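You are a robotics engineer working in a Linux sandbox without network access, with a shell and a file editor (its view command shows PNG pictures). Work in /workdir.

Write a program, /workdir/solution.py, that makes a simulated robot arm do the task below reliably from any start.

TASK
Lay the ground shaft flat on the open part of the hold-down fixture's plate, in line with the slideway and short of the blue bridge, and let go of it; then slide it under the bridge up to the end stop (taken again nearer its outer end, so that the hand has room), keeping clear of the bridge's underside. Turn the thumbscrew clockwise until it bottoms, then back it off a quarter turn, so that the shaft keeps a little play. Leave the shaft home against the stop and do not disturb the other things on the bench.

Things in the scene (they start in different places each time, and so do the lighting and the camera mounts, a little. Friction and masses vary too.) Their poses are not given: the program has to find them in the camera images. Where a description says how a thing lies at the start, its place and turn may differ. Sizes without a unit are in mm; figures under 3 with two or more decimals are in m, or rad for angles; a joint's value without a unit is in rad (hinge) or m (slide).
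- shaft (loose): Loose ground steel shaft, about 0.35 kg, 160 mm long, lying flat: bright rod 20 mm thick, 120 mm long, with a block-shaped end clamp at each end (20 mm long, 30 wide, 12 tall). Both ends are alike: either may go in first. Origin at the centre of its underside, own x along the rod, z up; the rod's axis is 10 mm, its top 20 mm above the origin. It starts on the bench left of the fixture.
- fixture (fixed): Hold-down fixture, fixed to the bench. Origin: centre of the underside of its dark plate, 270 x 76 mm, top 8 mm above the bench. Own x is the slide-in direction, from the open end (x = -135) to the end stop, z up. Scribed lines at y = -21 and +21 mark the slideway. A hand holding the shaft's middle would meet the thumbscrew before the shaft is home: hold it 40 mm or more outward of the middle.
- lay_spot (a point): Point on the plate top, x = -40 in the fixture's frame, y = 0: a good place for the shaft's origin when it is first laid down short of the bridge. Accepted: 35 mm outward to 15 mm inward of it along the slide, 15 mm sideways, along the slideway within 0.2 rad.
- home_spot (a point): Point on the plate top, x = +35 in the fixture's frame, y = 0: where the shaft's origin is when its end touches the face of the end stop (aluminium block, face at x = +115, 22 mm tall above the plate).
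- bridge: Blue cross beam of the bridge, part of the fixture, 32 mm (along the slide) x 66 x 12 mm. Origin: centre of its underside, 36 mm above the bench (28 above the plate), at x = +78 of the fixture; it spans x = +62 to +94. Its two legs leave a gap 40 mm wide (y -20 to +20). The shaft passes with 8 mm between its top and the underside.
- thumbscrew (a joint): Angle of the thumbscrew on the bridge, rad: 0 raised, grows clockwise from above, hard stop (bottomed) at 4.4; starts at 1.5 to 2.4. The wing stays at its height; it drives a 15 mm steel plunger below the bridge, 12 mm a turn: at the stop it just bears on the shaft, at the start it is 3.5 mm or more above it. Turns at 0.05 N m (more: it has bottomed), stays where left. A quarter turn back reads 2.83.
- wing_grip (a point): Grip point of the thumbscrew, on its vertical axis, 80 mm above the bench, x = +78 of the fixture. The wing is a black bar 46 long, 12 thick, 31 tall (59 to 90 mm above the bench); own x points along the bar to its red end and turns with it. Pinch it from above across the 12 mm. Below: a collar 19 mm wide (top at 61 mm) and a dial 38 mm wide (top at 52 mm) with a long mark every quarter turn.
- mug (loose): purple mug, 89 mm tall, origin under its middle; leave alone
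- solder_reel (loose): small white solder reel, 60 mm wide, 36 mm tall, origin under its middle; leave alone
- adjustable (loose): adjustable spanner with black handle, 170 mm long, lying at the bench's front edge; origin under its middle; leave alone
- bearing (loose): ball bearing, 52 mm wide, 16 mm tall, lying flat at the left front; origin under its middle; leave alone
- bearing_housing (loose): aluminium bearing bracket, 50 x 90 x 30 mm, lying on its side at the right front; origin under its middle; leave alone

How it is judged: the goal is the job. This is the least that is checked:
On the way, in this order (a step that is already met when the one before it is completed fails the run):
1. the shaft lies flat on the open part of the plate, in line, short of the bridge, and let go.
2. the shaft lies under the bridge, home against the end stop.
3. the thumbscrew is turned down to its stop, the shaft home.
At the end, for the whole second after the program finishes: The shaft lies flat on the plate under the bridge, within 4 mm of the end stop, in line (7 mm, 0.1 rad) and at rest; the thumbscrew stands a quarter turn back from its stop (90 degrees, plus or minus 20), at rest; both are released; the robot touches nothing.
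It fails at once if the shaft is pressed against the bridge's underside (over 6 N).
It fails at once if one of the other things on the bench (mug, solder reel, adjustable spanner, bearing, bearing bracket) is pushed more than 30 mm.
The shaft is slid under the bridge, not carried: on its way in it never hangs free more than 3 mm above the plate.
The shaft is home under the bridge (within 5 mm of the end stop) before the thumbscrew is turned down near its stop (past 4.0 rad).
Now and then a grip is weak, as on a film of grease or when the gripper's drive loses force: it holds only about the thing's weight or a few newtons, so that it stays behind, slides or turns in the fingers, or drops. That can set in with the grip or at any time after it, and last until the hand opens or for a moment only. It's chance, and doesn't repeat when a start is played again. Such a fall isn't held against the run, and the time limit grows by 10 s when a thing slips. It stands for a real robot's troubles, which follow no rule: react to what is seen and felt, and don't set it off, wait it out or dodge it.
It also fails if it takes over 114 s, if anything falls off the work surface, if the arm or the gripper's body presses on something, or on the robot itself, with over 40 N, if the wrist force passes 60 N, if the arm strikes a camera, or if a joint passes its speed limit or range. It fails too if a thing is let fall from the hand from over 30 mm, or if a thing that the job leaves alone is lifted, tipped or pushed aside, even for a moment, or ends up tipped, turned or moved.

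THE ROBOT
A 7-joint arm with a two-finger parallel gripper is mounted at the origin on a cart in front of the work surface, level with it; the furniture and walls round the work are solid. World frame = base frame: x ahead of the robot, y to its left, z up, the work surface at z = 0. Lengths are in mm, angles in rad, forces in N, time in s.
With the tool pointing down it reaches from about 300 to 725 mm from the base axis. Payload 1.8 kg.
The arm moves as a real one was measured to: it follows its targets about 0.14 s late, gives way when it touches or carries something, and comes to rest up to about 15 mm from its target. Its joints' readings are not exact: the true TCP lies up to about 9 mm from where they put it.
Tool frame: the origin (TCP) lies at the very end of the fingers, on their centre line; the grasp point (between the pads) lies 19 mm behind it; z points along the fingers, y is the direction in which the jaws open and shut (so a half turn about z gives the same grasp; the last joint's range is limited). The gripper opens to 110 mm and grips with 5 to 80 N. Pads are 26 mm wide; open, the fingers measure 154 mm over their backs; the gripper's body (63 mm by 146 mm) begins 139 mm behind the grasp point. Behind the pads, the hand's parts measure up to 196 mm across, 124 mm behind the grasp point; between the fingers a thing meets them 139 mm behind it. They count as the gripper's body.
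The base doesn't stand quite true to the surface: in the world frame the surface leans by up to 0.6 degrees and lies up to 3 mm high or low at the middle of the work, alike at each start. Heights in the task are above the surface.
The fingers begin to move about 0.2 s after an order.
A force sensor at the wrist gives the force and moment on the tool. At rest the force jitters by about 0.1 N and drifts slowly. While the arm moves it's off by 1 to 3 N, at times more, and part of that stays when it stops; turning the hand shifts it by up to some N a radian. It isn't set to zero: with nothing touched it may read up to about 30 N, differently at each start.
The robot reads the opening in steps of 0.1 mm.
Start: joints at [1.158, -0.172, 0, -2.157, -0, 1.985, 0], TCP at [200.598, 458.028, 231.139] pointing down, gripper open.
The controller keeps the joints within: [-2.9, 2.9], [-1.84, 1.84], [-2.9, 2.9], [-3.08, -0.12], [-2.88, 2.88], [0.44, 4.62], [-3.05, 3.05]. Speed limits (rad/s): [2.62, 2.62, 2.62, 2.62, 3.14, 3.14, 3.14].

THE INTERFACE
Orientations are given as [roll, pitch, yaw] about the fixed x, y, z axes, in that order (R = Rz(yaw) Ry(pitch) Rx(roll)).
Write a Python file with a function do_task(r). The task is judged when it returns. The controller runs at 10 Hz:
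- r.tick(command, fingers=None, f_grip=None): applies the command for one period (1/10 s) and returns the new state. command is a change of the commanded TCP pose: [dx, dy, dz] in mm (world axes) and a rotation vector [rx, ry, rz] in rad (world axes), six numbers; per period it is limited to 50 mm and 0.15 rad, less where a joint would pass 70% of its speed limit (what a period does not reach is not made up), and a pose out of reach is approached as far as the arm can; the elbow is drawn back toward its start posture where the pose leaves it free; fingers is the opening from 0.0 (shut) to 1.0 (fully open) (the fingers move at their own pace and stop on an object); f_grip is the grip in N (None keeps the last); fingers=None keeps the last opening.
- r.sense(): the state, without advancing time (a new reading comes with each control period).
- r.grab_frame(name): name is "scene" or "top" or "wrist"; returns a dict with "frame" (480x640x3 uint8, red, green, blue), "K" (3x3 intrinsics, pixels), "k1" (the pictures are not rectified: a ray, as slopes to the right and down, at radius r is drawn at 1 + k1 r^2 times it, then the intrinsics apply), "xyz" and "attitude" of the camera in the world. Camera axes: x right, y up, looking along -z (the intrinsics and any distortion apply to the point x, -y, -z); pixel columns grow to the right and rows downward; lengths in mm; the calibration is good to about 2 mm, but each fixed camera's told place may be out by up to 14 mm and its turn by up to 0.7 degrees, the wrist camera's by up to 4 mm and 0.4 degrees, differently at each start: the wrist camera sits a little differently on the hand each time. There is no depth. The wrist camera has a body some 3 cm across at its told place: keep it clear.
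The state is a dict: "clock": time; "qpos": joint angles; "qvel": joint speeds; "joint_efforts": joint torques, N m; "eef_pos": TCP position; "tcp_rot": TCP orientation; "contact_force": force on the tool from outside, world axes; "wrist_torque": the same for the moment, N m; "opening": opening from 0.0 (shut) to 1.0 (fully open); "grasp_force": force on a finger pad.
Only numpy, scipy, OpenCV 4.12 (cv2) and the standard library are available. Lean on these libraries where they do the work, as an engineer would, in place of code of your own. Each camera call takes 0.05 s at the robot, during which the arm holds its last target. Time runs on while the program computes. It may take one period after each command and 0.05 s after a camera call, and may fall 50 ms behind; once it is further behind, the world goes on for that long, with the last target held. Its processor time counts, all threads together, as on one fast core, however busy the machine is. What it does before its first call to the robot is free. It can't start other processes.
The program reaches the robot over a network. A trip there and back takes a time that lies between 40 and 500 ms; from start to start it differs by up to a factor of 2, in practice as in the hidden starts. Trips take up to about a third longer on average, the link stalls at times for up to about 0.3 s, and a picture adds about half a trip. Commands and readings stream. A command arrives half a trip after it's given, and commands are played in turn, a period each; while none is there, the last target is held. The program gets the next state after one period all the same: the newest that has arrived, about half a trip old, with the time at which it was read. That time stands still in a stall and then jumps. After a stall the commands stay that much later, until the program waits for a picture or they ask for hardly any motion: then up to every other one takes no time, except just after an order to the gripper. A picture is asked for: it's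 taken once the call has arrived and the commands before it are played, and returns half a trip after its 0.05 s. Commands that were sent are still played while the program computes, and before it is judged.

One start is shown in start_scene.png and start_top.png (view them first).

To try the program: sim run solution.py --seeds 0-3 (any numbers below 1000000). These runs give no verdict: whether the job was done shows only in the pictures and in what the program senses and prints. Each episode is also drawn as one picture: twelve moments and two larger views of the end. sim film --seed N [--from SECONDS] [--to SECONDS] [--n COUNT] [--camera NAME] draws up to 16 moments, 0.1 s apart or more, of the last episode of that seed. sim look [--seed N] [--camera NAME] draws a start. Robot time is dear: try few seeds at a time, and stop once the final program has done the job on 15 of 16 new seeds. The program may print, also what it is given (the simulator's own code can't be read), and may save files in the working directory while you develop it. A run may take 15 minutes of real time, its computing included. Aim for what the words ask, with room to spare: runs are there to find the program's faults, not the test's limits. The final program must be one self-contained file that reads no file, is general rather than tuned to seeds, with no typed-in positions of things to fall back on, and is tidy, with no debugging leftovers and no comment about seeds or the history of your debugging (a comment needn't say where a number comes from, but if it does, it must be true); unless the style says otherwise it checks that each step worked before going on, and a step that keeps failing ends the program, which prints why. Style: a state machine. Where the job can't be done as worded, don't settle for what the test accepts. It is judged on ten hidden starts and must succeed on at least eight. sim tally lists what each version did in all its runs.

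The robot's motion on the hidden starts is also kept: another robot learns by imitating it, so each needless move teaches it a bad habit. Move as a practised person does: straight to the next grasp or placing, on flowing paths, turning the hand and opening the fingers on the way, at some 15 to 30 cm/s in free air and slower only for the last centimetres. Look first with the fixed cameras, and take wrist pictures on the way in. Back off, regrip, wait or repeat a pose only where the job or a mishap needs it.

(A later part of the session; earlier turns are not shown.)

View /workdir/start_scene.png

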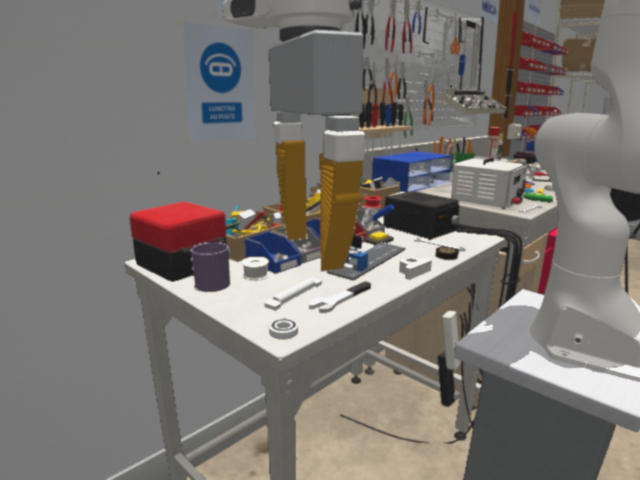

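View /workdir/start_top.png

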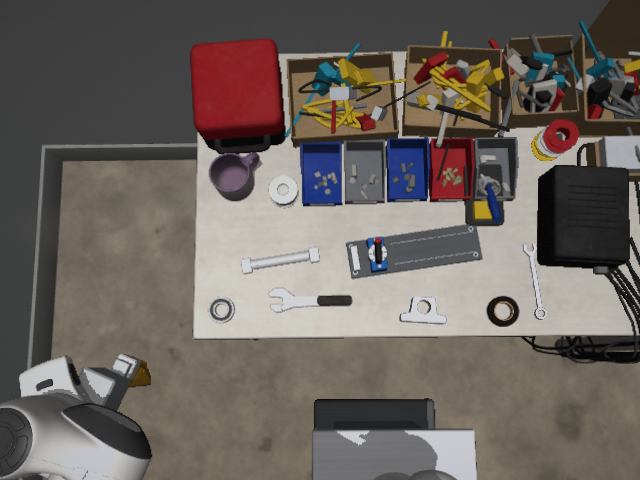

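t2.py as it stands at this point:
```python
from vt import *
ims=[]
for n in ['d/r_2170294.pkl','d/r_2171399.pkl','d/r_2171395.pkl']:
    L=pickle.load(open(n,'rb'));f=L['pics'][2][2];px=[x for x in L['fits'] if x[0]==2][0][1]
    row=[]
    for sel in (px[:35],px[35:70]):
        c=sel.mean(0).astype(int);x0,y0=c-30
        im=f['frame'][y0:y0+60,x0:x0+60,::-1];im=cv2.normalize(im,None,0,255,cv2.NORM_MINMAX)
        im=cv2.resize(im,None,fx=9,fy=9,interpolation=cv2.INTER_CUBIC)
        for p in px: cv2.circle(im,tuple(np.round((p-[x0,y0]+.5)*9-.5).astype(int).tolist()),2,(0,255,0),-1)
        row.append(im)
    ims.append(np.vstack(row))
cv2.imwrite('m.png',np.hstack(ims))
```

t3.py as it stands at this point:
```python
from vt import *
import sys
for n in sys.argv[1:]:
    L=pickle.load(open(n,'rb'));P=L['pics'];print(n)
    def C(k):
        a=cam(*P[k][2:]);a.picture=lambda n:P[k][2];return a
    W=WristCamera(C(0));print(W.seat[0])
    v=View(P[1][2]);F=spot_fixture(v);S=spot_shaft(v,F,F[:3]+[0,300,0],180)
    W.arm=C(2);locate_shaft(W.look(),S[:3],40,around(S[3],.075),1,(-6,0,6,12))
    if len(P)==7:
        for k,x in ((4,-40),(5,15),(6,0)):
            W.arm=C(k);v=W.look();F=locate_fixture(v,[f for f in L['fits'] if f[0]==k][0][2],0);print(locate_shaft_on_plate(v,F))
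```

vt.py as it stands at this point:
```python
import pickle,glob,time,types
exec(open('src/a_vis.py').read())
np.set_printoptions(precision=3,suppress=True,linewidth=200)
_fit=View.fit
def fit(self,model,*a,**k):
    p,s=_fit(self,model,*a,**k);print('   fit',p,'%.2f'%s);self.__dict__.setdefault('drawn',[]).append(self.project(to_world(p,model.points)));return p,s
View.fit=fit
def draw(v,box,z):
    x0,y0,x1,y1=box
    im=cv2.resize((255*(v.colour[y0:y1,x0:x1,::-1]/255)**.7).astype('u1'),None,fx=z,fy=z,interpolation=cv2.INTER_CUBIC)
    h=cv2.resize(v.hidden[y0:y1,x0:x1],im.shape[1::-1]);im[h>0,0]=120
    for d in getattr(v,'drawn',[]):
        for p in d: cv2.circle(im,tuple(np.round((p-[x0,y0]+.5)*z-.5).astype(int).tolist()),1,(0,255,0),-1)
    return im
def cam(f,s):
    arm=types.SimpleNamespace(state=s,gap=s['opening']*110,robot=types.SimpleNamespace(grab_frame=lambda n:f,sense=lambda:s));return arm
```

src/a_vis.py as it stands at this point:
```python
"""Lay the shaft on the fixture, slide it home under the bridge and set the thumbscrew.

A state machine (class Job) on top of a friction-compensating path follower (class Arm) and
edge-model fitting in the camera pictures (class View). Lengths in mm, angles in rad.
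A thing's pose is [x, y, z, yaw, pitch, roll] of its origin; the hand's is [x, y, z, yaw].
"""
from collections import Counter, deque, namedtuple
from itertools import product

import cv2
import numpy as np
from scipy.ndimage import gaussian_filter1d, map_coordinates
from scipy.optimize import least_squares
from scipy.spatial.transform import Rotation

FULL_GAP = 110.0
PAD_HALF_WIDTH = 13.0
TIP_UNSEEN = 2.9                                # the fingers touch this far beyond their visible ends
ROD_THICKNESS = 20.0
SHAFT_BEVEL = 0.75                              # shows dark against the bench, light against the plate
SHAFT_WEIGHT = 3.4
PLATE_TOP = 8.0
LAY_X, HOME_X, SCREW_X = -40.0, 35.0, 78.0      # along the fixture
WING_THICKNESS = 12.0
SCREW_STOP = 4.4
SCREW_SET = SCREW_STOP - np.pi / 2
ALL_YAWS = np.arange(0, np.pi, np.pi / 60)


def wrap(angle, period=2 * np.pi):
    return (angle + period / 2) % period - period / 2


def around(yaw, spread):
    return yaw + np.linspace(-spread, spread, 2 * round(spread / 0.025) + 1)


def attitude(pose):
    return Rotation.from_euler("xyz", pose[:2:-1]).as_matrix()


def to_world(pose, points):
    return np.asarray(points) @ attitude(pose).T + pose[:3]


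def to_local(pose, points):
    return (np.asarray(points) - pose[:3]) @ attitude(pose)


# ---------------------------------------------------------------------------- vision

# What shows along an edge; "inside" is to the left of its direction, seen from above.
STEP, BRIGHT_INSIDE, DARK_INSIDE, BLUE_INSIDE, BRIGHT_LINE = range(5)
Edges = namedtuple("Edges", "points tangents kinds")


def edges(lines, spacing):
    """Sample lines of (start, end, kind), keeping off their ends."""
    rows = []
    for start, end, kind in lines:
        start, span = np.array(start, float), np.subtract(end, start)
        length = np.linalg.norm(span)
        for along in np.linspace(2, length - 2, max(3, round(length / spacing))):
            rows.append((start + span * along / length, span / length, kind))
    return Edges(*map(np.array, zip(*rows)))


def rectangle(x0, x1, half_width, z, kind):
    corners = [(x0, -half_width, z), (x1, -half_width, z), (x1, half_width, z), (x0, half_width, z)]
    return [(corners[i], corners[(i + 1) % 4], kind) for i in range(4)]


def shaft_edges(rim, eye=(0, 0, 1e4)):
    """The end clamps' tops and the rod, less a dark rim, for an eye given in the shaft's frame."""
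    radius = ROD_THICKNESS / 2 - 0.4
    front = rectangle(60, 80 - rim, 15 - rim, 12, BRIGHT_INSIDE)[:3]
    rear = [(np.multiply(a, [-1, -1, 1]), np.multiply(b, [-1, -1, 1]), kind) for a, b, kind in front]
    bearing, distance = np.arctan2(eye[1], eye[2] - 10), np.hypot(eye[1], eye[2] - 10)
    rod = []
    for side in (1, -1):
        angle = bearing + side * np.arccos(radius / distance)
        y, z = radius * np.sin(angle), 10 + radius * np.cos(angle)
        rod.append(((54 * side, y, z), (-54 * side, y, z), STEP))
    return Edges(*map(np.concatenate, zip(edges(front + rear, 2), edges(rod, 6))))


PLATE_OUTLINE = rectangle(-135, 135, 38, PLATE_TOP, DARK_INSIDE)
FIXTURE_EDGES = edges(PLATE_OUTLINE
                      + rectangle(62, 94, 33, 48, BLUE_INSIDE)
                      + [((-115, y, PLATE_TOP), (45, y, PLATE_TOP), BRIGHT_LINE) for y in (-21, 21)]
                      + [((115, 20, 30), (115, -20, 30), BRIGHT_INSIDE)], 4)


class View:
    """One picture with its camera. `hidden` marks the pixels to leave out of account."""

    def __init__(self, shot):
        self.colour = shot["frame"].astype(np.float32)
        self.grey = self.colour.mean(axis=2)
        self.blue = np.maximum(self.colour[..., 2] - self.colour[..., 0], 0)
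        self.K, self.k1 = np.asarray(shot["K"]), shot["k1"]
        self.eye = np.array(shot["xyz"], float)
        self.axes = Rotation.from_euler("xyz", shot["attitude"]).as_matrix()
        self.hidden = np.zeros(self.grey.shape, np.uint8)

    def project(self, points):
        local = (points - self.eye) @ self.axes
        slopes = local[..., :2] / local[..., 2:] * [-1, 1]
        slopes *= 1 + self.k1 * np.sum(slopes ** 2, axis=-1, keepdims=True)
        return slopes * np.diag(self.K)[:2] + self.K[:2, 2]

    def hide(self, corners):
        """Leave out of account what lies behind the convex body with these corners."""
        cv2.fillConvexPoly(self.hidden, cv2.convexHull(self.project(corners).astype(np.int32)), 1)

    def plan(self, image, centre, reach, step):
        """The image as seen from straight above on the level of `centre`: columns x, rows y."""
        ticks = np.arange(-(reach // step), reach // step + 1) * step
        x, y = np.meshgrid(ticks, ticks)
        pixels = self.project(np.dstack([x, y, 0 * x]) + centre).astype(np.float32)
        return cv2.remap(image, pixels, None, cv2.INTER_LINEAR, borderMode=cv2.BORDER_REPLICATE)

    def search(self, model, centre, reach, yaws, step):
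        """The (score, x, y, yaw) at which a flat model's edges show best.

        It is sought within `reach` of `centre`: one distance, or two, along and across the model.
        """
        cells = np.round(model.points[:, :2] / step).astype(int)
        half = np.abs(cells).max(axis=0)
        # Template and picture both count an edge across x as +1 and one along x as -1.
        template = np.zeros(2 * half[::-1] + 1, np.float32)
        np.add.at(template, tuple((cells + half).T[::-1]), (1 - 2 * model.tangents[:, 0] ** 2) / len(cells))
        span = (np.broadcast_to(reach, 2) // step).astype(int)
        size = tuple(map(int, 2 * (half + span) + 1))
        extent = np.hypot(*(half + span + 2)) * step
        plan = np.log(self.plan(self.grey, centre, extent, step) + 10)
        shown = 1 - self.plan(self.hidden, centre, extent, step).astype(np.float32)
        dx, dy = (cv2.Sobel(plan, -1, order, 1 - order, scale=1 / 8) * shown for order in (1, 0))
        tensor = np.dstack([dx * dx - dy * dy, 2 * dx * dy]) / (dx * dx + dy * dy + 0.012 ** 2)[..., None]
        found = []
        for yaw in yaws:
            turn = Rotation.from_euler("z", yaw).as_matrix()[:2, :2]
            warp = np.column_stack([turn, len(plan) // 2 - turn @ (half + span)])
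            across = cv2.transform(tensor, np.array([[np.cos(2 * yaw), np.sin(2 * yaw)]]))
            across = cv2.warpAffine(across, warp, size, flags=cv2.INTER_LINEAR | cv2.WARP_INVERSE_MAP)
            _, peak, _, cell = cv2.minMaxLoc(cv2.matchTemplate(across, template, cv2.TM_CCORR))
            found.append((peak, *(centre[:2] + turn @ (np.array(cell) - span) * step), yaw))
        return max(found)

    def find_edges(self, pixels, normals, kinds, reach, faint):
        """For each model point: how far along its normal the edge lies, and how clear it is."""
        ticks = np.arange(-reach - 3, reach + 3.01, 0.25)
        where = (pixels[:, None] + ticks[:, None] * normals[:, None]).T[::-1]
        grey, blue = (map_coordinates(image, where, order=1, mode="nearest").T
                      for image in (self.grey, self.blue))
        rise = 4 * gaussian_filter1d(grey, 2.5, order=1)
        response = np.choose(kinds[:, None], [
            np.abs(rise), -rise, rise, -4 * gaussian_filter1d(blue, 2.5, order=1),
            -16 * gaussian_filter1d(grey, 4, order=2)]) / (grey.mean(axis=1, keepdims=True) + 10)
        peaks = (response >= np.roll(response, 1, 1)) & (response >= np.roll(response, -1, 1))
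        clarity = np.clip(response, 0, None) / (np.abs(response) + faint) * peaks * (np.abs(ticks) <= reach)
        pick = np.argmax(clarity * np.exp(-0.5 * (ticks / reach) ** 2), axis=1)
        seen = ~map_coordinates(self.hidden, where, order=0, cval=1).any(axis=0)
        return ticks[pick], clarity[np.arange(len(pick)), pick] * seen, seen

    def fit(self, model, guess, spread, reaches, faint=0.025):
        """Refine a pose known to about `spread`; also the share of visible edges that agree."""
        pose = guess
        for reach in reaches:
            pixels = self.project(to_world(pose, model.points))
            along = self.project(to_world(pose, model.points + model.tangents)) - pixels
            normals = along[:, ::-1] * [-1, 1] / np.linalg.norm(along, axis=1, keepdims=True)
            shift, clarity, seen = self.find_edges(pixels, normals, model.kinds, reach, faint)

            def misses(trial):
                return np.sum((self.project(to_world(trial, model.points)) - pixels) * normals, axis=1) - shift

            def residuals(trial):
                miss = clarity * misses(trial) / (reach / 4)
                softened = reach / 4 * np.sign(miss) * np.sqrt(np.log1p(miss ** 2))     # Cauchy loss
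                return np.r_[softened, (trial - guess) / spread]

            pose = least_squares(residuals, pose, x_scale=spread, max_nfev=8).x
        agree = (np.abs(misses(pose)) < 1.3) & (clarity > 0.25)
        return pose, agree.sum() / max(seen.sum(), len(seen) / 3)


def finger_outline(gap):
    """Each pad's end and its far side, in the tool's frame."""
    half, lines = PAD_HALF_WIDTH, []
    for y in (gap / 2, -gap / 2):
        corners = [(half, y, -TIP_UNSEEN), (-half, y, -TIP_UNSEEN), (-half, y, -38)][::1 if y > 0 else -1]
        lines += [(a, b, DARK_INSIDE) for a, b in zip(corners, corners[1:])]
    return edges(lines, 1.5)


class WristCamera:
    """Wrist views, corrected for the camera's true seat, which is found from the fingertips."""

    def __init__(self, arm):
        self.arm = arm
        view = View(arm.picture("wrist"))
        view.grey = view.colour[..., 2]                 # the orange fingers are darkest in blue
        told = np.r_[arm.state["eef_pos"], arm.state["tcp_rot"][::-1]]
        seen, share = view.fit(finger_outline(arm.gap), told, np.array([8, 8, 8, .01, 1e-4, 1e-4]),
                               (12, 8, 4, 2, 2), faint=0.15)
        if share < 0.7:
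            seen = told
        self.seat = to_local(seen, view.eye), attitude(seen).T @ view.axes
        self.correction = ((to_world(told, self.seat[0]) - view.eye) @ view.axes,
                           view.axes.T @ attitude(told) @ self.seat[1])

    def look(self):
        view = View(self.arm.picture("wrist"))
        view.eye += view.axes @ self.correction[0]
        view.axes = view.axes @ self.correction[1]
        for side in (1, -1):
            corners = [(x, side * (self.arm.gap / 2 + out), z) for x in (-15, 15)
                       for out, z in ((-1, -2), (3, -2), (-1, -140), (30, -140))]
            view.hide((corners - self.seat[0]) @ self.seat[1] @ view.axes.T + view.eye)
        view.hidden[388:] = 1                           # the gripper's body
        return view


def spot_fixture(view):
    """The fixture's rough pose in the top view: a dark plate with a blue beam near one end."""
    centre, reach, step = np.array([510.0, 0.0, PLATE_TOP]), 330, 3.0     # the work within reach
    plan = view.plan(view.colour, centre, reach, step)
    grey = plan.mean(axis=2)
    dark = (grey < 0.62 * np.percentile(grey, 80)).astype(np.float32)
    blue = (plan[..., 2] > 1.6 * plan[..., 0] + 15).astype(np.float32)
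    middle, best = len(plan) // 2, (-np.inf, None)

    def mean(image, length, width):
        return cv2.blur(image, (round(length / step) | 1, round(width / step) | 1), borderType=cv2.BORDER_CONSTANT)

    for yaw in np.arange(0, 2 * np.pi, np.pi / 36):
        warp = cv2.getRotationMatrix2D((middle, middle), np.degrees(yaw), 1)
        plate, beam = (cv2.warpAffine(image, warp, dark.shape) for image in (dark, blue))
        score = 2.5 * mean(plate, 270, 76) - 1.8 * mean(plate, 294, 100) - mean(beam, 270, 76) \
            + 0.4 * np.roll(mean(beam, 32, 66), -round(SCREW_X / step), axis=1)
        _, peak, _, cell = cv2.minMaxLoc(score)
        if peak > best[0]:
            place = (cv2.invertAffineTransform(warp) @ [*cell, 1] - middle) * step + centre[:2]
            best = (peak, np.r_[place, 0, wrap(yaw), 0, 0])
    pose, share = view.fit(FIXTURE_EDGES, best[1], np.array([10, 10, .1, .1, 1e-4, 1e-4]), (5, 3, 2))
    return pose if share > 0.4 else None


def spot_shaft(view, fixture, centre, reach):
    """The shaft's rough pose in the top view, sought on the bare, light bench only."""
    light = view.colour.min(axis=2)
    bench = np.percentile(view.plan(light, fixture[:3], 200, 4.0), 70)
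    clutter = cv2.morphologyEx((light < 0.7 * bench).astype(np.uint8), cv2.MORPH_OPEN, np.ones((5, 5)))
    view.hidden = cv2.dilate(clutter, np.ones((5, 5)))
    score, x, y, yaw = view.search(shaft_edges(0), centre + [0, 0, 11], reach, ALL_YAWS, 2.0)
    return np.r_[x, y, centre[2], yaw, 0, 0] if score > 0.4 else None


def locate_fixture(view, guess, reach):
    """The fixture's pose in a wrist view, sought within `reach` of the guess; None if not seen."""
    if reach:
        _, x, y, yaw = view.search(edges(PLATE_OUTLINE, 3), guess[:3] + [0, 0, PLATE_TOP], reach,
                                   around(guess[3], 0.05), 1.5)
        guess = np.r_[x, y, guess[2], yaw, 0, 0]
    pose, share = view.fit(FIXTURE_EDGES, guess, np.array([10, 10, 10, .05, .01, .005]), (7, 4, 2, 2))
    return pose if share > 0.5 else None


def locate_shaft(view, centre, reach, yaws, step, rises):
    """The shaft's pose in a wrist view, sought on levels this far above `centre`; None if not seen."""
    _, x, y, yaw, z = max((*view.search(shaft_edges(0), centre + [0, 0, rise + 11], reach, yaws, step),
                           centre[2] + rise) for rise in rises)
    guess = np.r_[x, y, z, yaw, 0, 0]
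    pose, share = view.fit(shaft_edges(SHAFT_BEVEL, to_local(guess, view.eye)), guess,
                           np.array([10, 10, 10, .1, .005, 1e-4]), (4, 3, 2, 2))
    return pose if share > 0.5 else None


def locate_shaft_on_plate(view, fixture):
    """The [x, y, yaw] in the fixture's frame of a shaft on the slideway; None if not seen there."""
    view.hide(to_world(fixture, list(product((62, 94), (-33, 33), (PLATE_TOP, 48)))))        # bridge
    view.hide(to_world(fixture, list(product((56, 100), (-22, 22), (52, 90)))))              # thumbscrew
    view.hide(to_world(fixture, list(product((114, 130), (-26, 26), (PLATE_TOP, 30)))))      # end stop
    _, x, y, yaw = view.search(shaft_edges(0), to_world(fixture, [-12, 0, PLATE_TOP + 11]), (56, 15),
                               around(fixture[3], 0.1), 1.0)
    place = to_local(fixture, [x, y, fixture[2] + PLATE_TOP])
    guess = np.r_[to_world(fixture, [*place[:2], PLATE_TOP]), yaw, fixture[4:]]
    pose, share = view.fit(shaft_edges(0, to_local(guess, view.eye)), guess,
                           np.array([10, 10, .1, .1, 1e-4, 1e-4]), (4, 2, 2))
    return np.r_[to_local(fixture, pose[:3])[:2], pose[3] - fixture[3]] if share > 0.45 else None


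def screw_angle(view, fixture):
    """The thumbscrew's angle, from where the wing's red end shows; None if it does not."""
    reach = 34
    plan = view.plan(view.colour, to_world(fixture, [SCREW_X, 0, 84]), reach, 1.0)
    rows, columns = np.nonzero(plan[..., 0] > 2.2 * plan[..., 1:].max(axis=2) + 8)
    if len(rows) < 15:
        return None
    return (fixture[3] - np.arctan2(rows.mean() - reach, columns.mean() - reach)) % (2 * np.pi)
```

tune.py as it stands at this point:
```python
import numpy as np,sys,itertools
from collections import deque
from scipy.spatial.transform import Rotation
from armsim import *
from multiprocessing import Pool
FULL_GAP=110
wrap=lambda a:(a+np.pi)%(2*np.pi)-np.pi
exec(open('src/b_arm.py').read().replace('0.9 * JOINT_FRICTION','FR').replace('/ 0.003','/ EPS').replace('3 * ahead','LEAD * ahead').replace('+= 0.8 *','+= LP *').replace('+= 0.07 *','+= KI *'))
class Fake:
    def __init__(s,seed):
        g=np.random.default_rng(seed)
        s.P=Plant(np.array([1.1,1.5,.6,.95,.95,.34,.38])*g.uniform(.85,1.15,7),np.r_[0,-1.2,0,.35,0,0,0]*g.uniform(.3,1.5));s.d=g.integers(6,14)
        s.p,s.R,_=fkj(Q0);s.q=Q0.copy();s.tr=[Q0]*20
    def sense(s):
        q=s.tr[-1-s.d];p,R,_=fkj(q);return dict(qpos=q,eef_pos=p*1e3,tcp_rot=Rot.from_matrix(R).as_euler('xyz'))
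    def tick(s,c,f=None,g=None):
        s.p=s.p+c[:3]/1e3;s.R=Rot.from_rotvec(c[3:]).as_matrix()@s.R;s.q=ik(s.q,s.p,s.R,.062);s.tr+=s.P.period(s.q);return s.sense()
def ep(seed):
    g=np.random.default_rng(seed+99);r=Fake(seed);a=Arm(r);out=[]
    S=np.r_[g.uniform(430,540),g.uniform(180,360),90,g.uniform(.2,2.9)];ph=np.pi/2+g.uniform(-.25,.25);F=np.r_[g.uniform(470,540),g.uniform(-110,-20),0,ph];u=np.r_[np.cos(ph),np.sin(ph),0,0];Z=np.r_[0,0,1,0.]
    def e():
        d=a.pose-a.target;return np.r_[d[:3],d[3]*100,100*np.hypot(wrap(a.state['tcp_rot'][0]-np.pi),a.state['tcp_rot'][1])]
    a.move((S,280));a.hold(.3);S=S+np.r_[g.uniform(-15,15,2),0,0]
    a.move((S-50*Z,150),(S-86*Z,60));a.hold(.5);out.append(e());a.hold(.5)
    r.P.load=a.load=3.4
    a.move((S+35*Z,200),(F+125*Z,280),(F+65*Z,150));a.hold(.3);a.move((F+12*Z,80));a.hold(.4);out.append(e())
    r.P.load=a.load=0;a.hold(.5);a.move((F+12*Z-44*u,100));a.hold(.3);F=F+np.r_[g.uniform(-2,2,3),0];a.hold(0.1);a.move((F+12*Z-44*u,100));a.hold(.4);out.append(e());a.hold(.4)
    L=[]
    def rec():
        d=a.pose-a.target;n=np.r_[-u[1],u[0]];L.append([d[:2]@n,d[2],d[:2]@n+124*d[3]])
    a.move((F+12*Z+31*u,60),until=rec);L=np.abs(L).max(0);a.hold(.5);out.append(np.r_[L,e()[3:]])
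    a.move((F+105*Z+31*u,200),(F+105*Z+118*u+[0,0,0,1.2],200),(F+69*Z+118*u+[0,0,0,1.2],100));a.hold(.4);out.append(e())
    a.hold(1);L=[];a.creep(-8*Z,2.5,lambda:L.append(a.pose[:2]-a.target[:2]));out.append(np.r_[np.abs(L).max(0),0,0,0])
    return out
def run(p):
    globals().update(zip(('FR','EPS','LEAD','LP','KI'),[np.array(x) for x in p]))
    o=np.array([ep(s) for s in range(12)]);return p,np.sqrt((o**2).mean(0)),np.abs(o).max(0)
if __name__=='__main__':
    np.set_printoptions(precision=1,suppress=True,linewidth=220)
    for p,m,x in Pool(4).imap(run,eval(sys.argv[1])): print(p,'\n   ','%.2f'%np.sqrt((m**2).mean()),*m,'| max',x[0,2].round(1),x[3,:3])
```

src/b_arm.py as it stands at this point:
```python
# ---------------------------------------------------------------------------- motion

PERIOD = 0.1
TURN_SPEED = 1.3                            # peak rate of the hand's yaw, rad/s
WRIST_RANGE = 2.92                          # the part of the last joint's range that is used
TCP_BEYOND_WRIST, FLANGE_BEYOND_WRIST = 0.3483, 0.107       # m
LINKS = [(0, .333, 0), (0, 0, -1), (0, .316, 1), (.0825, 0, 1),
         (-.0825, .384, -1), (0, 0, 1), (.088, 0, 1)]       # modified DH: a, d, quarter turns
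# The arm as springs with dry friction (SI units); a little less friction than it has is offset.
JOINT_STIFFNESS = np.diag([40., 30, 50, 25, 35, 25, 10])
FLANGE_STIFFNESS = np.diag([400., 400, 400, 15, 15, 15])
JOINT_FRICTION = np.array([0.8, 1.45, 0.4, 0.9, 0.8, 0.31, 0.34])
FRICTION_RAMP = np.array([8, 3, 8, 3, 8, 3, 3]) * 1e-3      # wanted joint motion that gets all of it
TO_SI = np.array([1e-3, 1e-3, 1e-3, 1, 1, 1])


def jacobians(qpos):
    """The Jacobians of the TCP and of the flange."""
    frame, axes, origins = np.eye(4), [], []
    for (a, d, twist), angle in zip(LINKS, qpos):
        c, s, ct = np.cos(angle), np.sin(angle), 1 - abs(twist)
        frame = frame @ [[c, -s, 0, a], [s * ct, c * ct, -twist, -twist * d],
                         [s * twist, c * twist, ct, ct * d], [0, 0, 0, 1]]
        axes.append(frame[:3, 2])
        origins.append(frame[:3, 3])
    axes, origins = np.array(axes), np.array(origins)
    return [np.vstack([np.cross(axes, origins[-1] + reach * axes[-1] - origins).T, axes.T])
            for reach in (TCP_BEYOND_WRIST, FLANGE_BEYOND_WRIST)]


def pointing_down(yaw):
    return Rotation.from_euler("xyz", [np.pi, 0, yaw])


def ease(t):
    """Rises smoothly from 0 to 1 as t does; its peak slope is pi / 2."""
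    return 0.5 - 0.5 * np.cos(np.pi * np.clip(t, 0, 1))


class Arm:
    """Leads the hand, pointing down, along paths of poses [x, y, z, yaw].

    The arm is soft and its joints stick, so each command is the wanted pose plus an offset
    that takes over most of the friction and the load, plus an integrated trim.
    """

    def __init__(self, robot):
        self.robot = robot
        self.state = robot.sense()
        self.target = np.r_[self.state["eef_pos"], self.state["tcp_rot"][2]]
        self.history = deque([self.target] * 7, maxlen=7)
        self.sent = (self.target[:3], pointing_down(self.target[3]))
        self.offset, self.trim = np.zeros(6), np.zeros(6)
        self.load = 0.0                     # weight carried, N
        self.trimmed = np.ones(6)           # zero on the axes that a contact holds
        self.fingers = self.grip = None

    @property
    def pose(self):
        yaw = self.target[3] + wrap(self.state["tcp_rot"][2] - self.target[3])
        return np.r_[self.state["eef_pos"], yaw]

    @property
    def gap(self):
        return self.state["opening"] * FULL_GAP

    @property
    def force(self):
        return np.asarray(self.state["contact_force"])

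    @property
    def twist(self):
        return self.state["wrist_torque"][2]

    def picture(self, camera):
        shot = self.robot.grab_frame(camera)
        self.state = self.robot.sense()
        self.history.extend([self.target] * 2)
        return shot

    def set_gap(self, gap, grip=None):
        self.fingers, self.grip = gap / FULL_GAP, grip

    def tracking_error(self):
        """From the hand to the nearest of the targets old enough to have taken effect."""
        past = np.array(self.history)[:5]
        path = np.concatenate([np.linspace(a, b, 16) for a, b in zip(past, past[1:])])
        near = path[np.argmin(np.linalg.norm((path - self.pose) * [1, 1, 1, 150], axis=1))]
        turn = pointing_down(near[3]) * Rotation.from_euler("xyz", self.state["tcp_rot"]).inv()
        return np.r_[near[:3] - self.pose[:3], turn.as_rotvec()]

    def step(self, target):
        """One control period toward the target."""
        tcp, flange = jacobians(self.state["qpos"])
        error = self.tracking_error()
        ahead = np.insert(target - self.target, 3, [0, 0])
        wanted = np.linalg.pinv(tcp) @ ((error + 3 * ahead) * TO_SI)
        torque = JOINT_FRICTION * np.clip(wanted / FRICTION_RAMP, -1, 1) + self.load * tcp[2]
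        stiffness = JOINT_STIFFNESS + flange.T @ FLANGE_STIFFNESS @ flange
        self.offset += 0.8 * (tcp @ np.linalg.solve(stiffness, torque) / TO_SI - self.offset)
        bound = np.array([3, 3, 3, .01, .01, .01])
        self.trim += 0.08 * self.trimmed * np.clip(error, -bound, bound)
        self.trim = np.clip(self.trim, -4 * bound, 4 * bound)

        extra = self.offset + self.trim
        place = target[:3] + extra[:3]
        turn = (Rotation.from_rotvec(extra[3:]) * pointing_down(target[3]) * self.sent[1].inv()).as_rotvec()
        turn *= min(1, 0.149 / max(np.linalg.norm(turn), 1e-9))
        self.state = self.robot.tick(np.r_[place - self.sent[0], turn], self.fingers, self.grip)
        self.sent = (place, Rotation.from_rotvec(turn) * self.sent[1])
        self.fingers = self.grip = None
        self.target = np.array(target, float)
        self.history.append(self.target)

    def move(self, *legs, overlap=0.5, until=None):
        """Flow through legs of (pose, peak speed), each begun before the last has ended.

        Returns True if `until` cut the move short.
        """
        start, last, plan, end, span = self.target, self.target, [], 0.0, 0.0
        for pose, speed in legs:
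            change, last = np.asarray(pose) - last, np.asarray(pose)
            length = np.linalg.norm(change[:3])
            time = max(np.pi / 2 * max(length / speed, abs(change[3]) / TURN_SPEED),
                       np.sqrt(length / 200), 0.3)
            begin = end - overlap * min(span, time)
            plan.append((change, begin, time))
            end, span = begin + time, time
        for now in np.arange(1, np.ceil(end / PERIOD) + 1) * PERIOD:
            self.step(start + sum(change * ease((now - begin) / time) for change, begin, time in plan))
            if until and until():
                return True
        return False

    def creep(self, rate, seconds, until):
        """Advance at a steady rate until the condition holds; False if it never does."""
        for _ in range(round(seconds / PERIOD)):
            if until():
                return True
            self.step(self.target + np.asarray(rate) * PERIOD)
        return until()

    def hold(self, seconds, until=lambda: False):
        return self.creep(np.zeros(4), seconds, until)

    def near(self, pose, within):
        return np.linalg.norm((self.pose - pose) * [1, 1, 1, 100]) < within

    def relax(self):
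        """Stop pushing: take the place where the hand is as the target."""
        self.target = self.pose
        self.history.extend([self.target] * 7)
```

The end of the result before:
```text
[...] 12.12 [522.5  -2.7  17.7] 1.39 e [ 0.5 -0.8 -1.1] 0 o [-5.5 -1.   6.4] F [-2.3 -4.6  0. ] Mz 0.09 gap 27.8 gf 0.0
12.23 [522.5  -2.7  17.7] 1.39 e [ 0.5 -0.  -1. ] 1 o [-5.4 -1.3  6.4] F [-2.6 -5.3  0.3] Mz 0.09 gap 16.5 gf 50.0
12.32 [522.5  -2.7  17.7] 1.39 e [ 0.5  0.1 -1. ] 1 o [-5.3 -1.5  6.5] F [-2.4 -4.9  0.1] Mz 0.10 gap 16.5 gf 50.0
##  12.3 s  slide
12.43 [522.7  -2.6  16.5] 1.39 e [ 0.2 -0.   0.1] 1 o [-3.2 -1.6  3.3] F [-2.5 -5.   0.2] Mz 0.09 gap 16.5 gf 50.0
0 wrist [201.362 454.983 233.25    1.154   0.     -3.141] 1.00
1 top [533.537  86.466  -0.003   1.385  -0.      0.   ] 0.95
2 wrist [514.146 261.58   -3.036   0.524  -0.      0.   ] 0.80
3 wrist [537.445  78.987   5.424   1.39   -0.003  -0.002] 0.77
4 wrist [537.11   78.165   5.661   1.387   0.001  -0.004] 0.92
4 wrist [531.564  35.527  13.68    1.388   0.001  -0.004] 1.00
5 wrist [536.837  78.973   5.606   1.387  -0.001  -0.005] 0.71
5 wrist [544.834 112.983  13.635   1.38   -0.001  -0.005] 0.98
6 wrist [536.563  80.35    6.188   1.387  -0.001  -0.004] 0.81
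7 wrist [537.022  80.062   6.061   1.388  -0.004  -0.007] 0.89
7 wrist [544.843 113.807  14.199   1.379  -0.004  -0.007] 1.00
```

```bash
cd /workdir; cat > t2.py <<'E'
from vt import *
import sys
ims=[]
for n in sys.argv[1:]:
    L=pickle.load(open(n,'rb'));f=L['pics'][2][2];ft=[x for x in L['fits'] if x[0]==2][0];px=ft[1]
    print(n,'shaft z %.1f'%ft[2][2],'fixture z',[round(x[2][2],1) for x in L['fits'] if x[0]==3])
    row=[]
    for sel in (px[:33],px[33:66]):
        c=sel.mean(0).astype(int);x0,y0=c-26
        im=f['frame'][y0:y0+52,x0:x0+52,::-1];im=cv2.normalize(im,None,0,255,cv2.NORM_MINMAX)
        im=cv2.resize(im,None,fx=9,fy=9,interpolation=cv2.INTER_CUBIC)
        for p in px: cv2.circle(im,tuple(np.round((p-[x0,y0]+.5)*9-.5).astype(int).tolist()),2,(0,255,0),-1)
        row.append(im)
    ims.append(np.vstack(row))
cv2.imwrite('m.png',np.hstack(ims))
E
python3 t2.py d/r_2177137.pkl d/r_2177167.pkl d/r_2177158.pkl d/r_2177105.pkl
```

View /workdir/m.png

```text
d/r_2177137.pkl shaft z 5.3 fixture z [np.float64(5.6)]
d/r_2177167.pkl shaft z 5.0 fixture z [np.float64(4.1)]
d/r_2177158.pkl shaft z -3.0 fixture z [np.float64(5.4)]
d/r_2177105.pkl shaft z 5.1 fixture z [np.float64(5.1)]
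```

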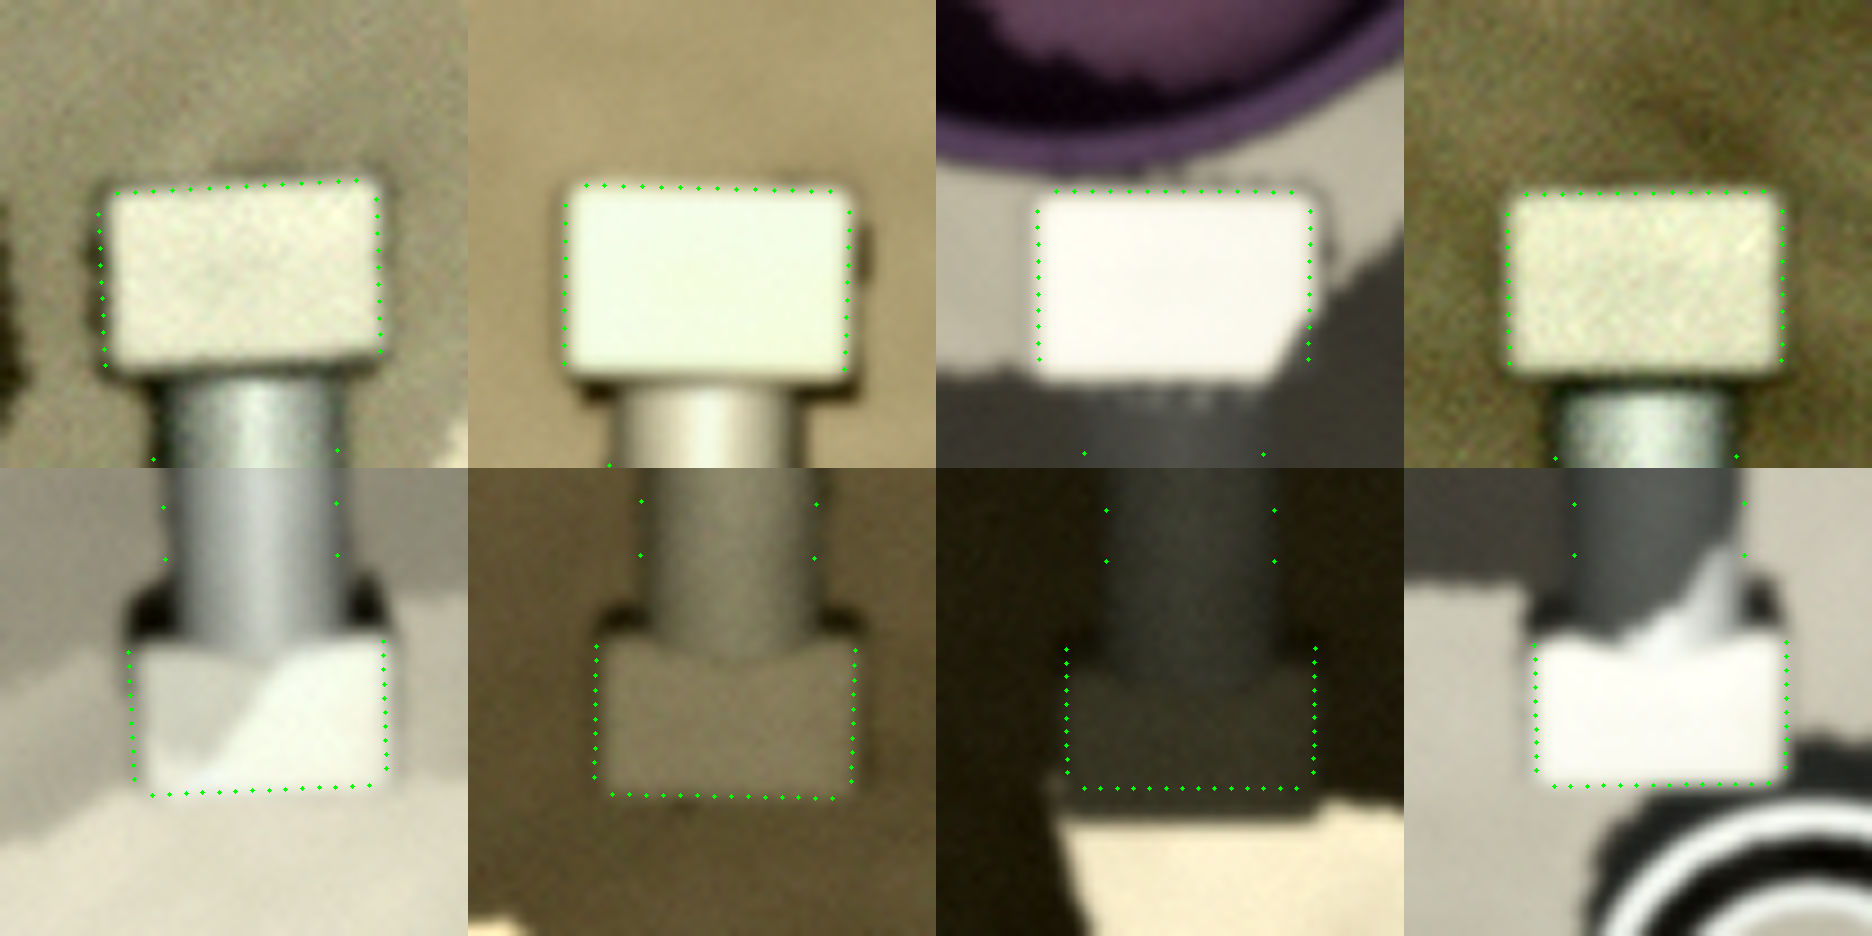

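```bash
cd /workdir; python3 - <<'E'
def rep(s,a,b):
    assert a in s,a
    return s.replace(a,b)
s=open('src/a_vis.py').read()
s=rep(s,"np.abs(rise), -rise, rise,","np.abs(rise), np.abs(rise), rise,")
s=rep(s,"        pick = np.argmax","        clarity[(kinds == MOSTLY_BRIGHT)[:, None] & (rise > 0)] *= 0.5     # shade can reverse it\n        pick = np.argmax")
s=s.replace("BRIGHT_INSIDE","MOSTLY_BRIGHT")
open('src/a_vis.py','w').write(s)
E
python3 t3.py d/r_217*.pkl | awk '/^d\//{print;c=0} {c++} c==5||/^\[[-0-9]/'
cat > tune2.py <<'E'
import tune
from tune import *
src=open('src/b_arm.py').read()
def run(p):
    jerk,acc,lastv,lasth=p
    s=src.replace("extra = self.offset + self.trim","extra = self.offset + self.trim; extra[:3] += %f*(target-2*self.history[-1]+self.history[-2])[:3]*[.6,.6,1]"%acc)
    if jerk: s=s.replace("return 0.5 - 0.5 * np.cos(np.pi * np.clip(t, 0, 1))","t=np.clip(t,0,1);return t**3*(10-15*t+6*t*t)").replace("np.pi / 2 * max","%f * max"%jerk)
    g=dict(vars(tune));exec(s,g);out=[]
    for seed in range(10):
        r_=np.random.default_rng(seed+99);r=Fake(seed);a=g['Arm'](r);Z=np.r_[0,0,1,0.]
        S=np.r_[r_.uniform(430,540),r_.uniform(180,360),116,r_.uniform(.2,2.9)];a.move((S,300));a.hold(.4);G=S+np.r_[r_.uniform(-15,15,2),-112,0]
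        o=[]
        def go(*legs):
            n=len(r.tr);a.move(*legs);a.hold(.8,lambda:a.near(a.target,1.8));t=(len(r.tr)-n)/50;a.hold(.4);z=min(fkj(q)[0][2] for q in r.tr[-80:])*1e3
            o.extend([t,legs[-1][0][2]-z,np.linalg.norm((a.pose-a.target)[:3])])
        go((G+85*Z,160),(G+lasth*Z,220),(G,lastv))
        F=np.r_[520,-20,12,1.5];a.move((G+112*Z,220),(F+100*Z,300));a.hold(.4);go((F+lasth*Z,200),(F,lastv));a.hold(.5)
        W=F+[0,87,57,1.2];go((F+95*Z,220),(W+37*Z,220),(W,lastv));out.append(o)
    return p,np.mean(out,0),np.max(out,0)
np.set_printoptions(precision=1,suppress=True,linewidth=220)
for x in Pool(4).imap(run,[(j,a,v,h) for j in (0,1.875) for a in (0,.5,1) for v,h in ((70,20),(45,20))]): print(*x)
E
export OMP_NUM_THREADS=1; python3 tune2.py
```

```text
d/r_2170294.pkl
   fit [497.258 207.579   5.377   2.788   0.001   0.   ] 0.94
d/r_2171395.pkl
   fit [482.878 321.207   3.534   0.216   0.     -0.   ] 0.87
[-39.303  -2.537   0.   ]
[35.033 -0.531 -0.007]
[34.136 -0.477 -0.007]
d/r_2171399.pkl
   fit [455.406 280.327   6.287   2.768   0.      0.   ] 0.77
[-39.785  -1.52   -0.001]
[34.936 -0.288 -0.001]
[33.258 -0.276 -0.004]
d/r_2177105.pkl
   fit [524.818 254.524   5.08    0.495   0.001  -0.   ] 0.75
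[-42.806   0.801   0.006]
[34.871 -0.524 -0.002]
[34.44  -0.53  -0.001]
d/r_2177137.pkl
   fit [481.887 273.426   5.333   2.549   0.      0.   ] 0.87
[-38.381  -1.546  -0.002]
[34.934 -0.329  0.002]
[34.831 -0.553 -0.   ]
d/r_2177158.pkl
   fit [513.933 261.512   5.209   0.521   0.      0.   ] 0.87
d/r_2177167.pkl
   fit [503.165 339.455   5.017   3.029  -0.     -0.   ] 0.88
(0, 0, 70, 20) [1.3 3.7 2.7 1.6 3.5 1.  3.  0.8 1.6] [1.8 4.9 4.2 1.7 4.5 1.7 3.1 1.3 2.8]
(0, 0, 45, 20) [1.3 1.5 1.6 1.4 1.6 1.3 3.1 0.1 1.4] [1.3 2.9 2.6 1.9 2.8 3.  3.3 0.9 2.1]
(0, 0.5, 70, 20) [ 1.3  1.8  1.8  1.4  1.4  1.   3.  -0.3  1.7] [1.8 2.9 2.7 1.7 2.5 2.  3.1 0.3 2.7]
(0, 0.5, 45, 20) [ 1.3  1.2  1.4  1.5  0.9  1.1  3.1 -0.7  1.6] [ 1.4  2.3  2.5  1.9  1.8  1.5  3.3 -0.   2.5]
(0, 1, 70, 20) [ 1.3  0.8  1.1  1.4  0.3  0.8  3.1 -0.3  1.4] [1.3 1.9 2.  1.6 1.  1.3 3.1 0.4 2.4]
(0, 1, 45, 20) [ 1.4  1.   1.3  1.4  0.   0.8  3.3 -0.8  1.5] [ 1.4  2.1  2.2  1.7  1.   1.3  3.3 -0.5  2.4]
(1.875, 0, 70, 20) [1.4 3.5 2.4 1.6 2.2 1.4 3.2 0.9 0.8] [1.9 4.4 4.  1.9 3.2 3.4 3.5 1.5 1.5]
(1.875, 0, 45, 20) [1.4 0.3 1.1 1.6 0.8 1.3 3.1 0.2 0.6] [1.5 1.5 1.8 2.1 1.7 1.8 3.4 0.6 1.1]
(1.875, 0.5, 70, 20) [ 1.3  1.5  1.5  1.6  1.   0.9  3.1 -0.2  0.9] [1.9 2.5 2.4 1.9 1.9 1.9 3.5 0.5 1.5]
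(1.875, 0.5, 45, 20) [ 1.4  0.6  1.   1.5  0.4  1.   3.2 -0.6  1. ] [ 1.5  1.6  1.6  1.9  1.4  1.5  3.6 -0.2  1.5]
(1.875, 1, 70, 20) [ 1.3  0.5  0.8  1.5 -0.   0.7  3.4 -0.8  1.1] [ 1.4  1.7  1.8  1.8  0.8  1.2  3.5 -0.4  1.8]
(1.875, 1, 45, 20) [ 1.4  0.7  1.   1.5 -0.1  0.8  3.5 -1.   1.2] [ 1.5  1.8  1.8  1.7  0.8  1.2  3.8 -0.4  1.7]
```

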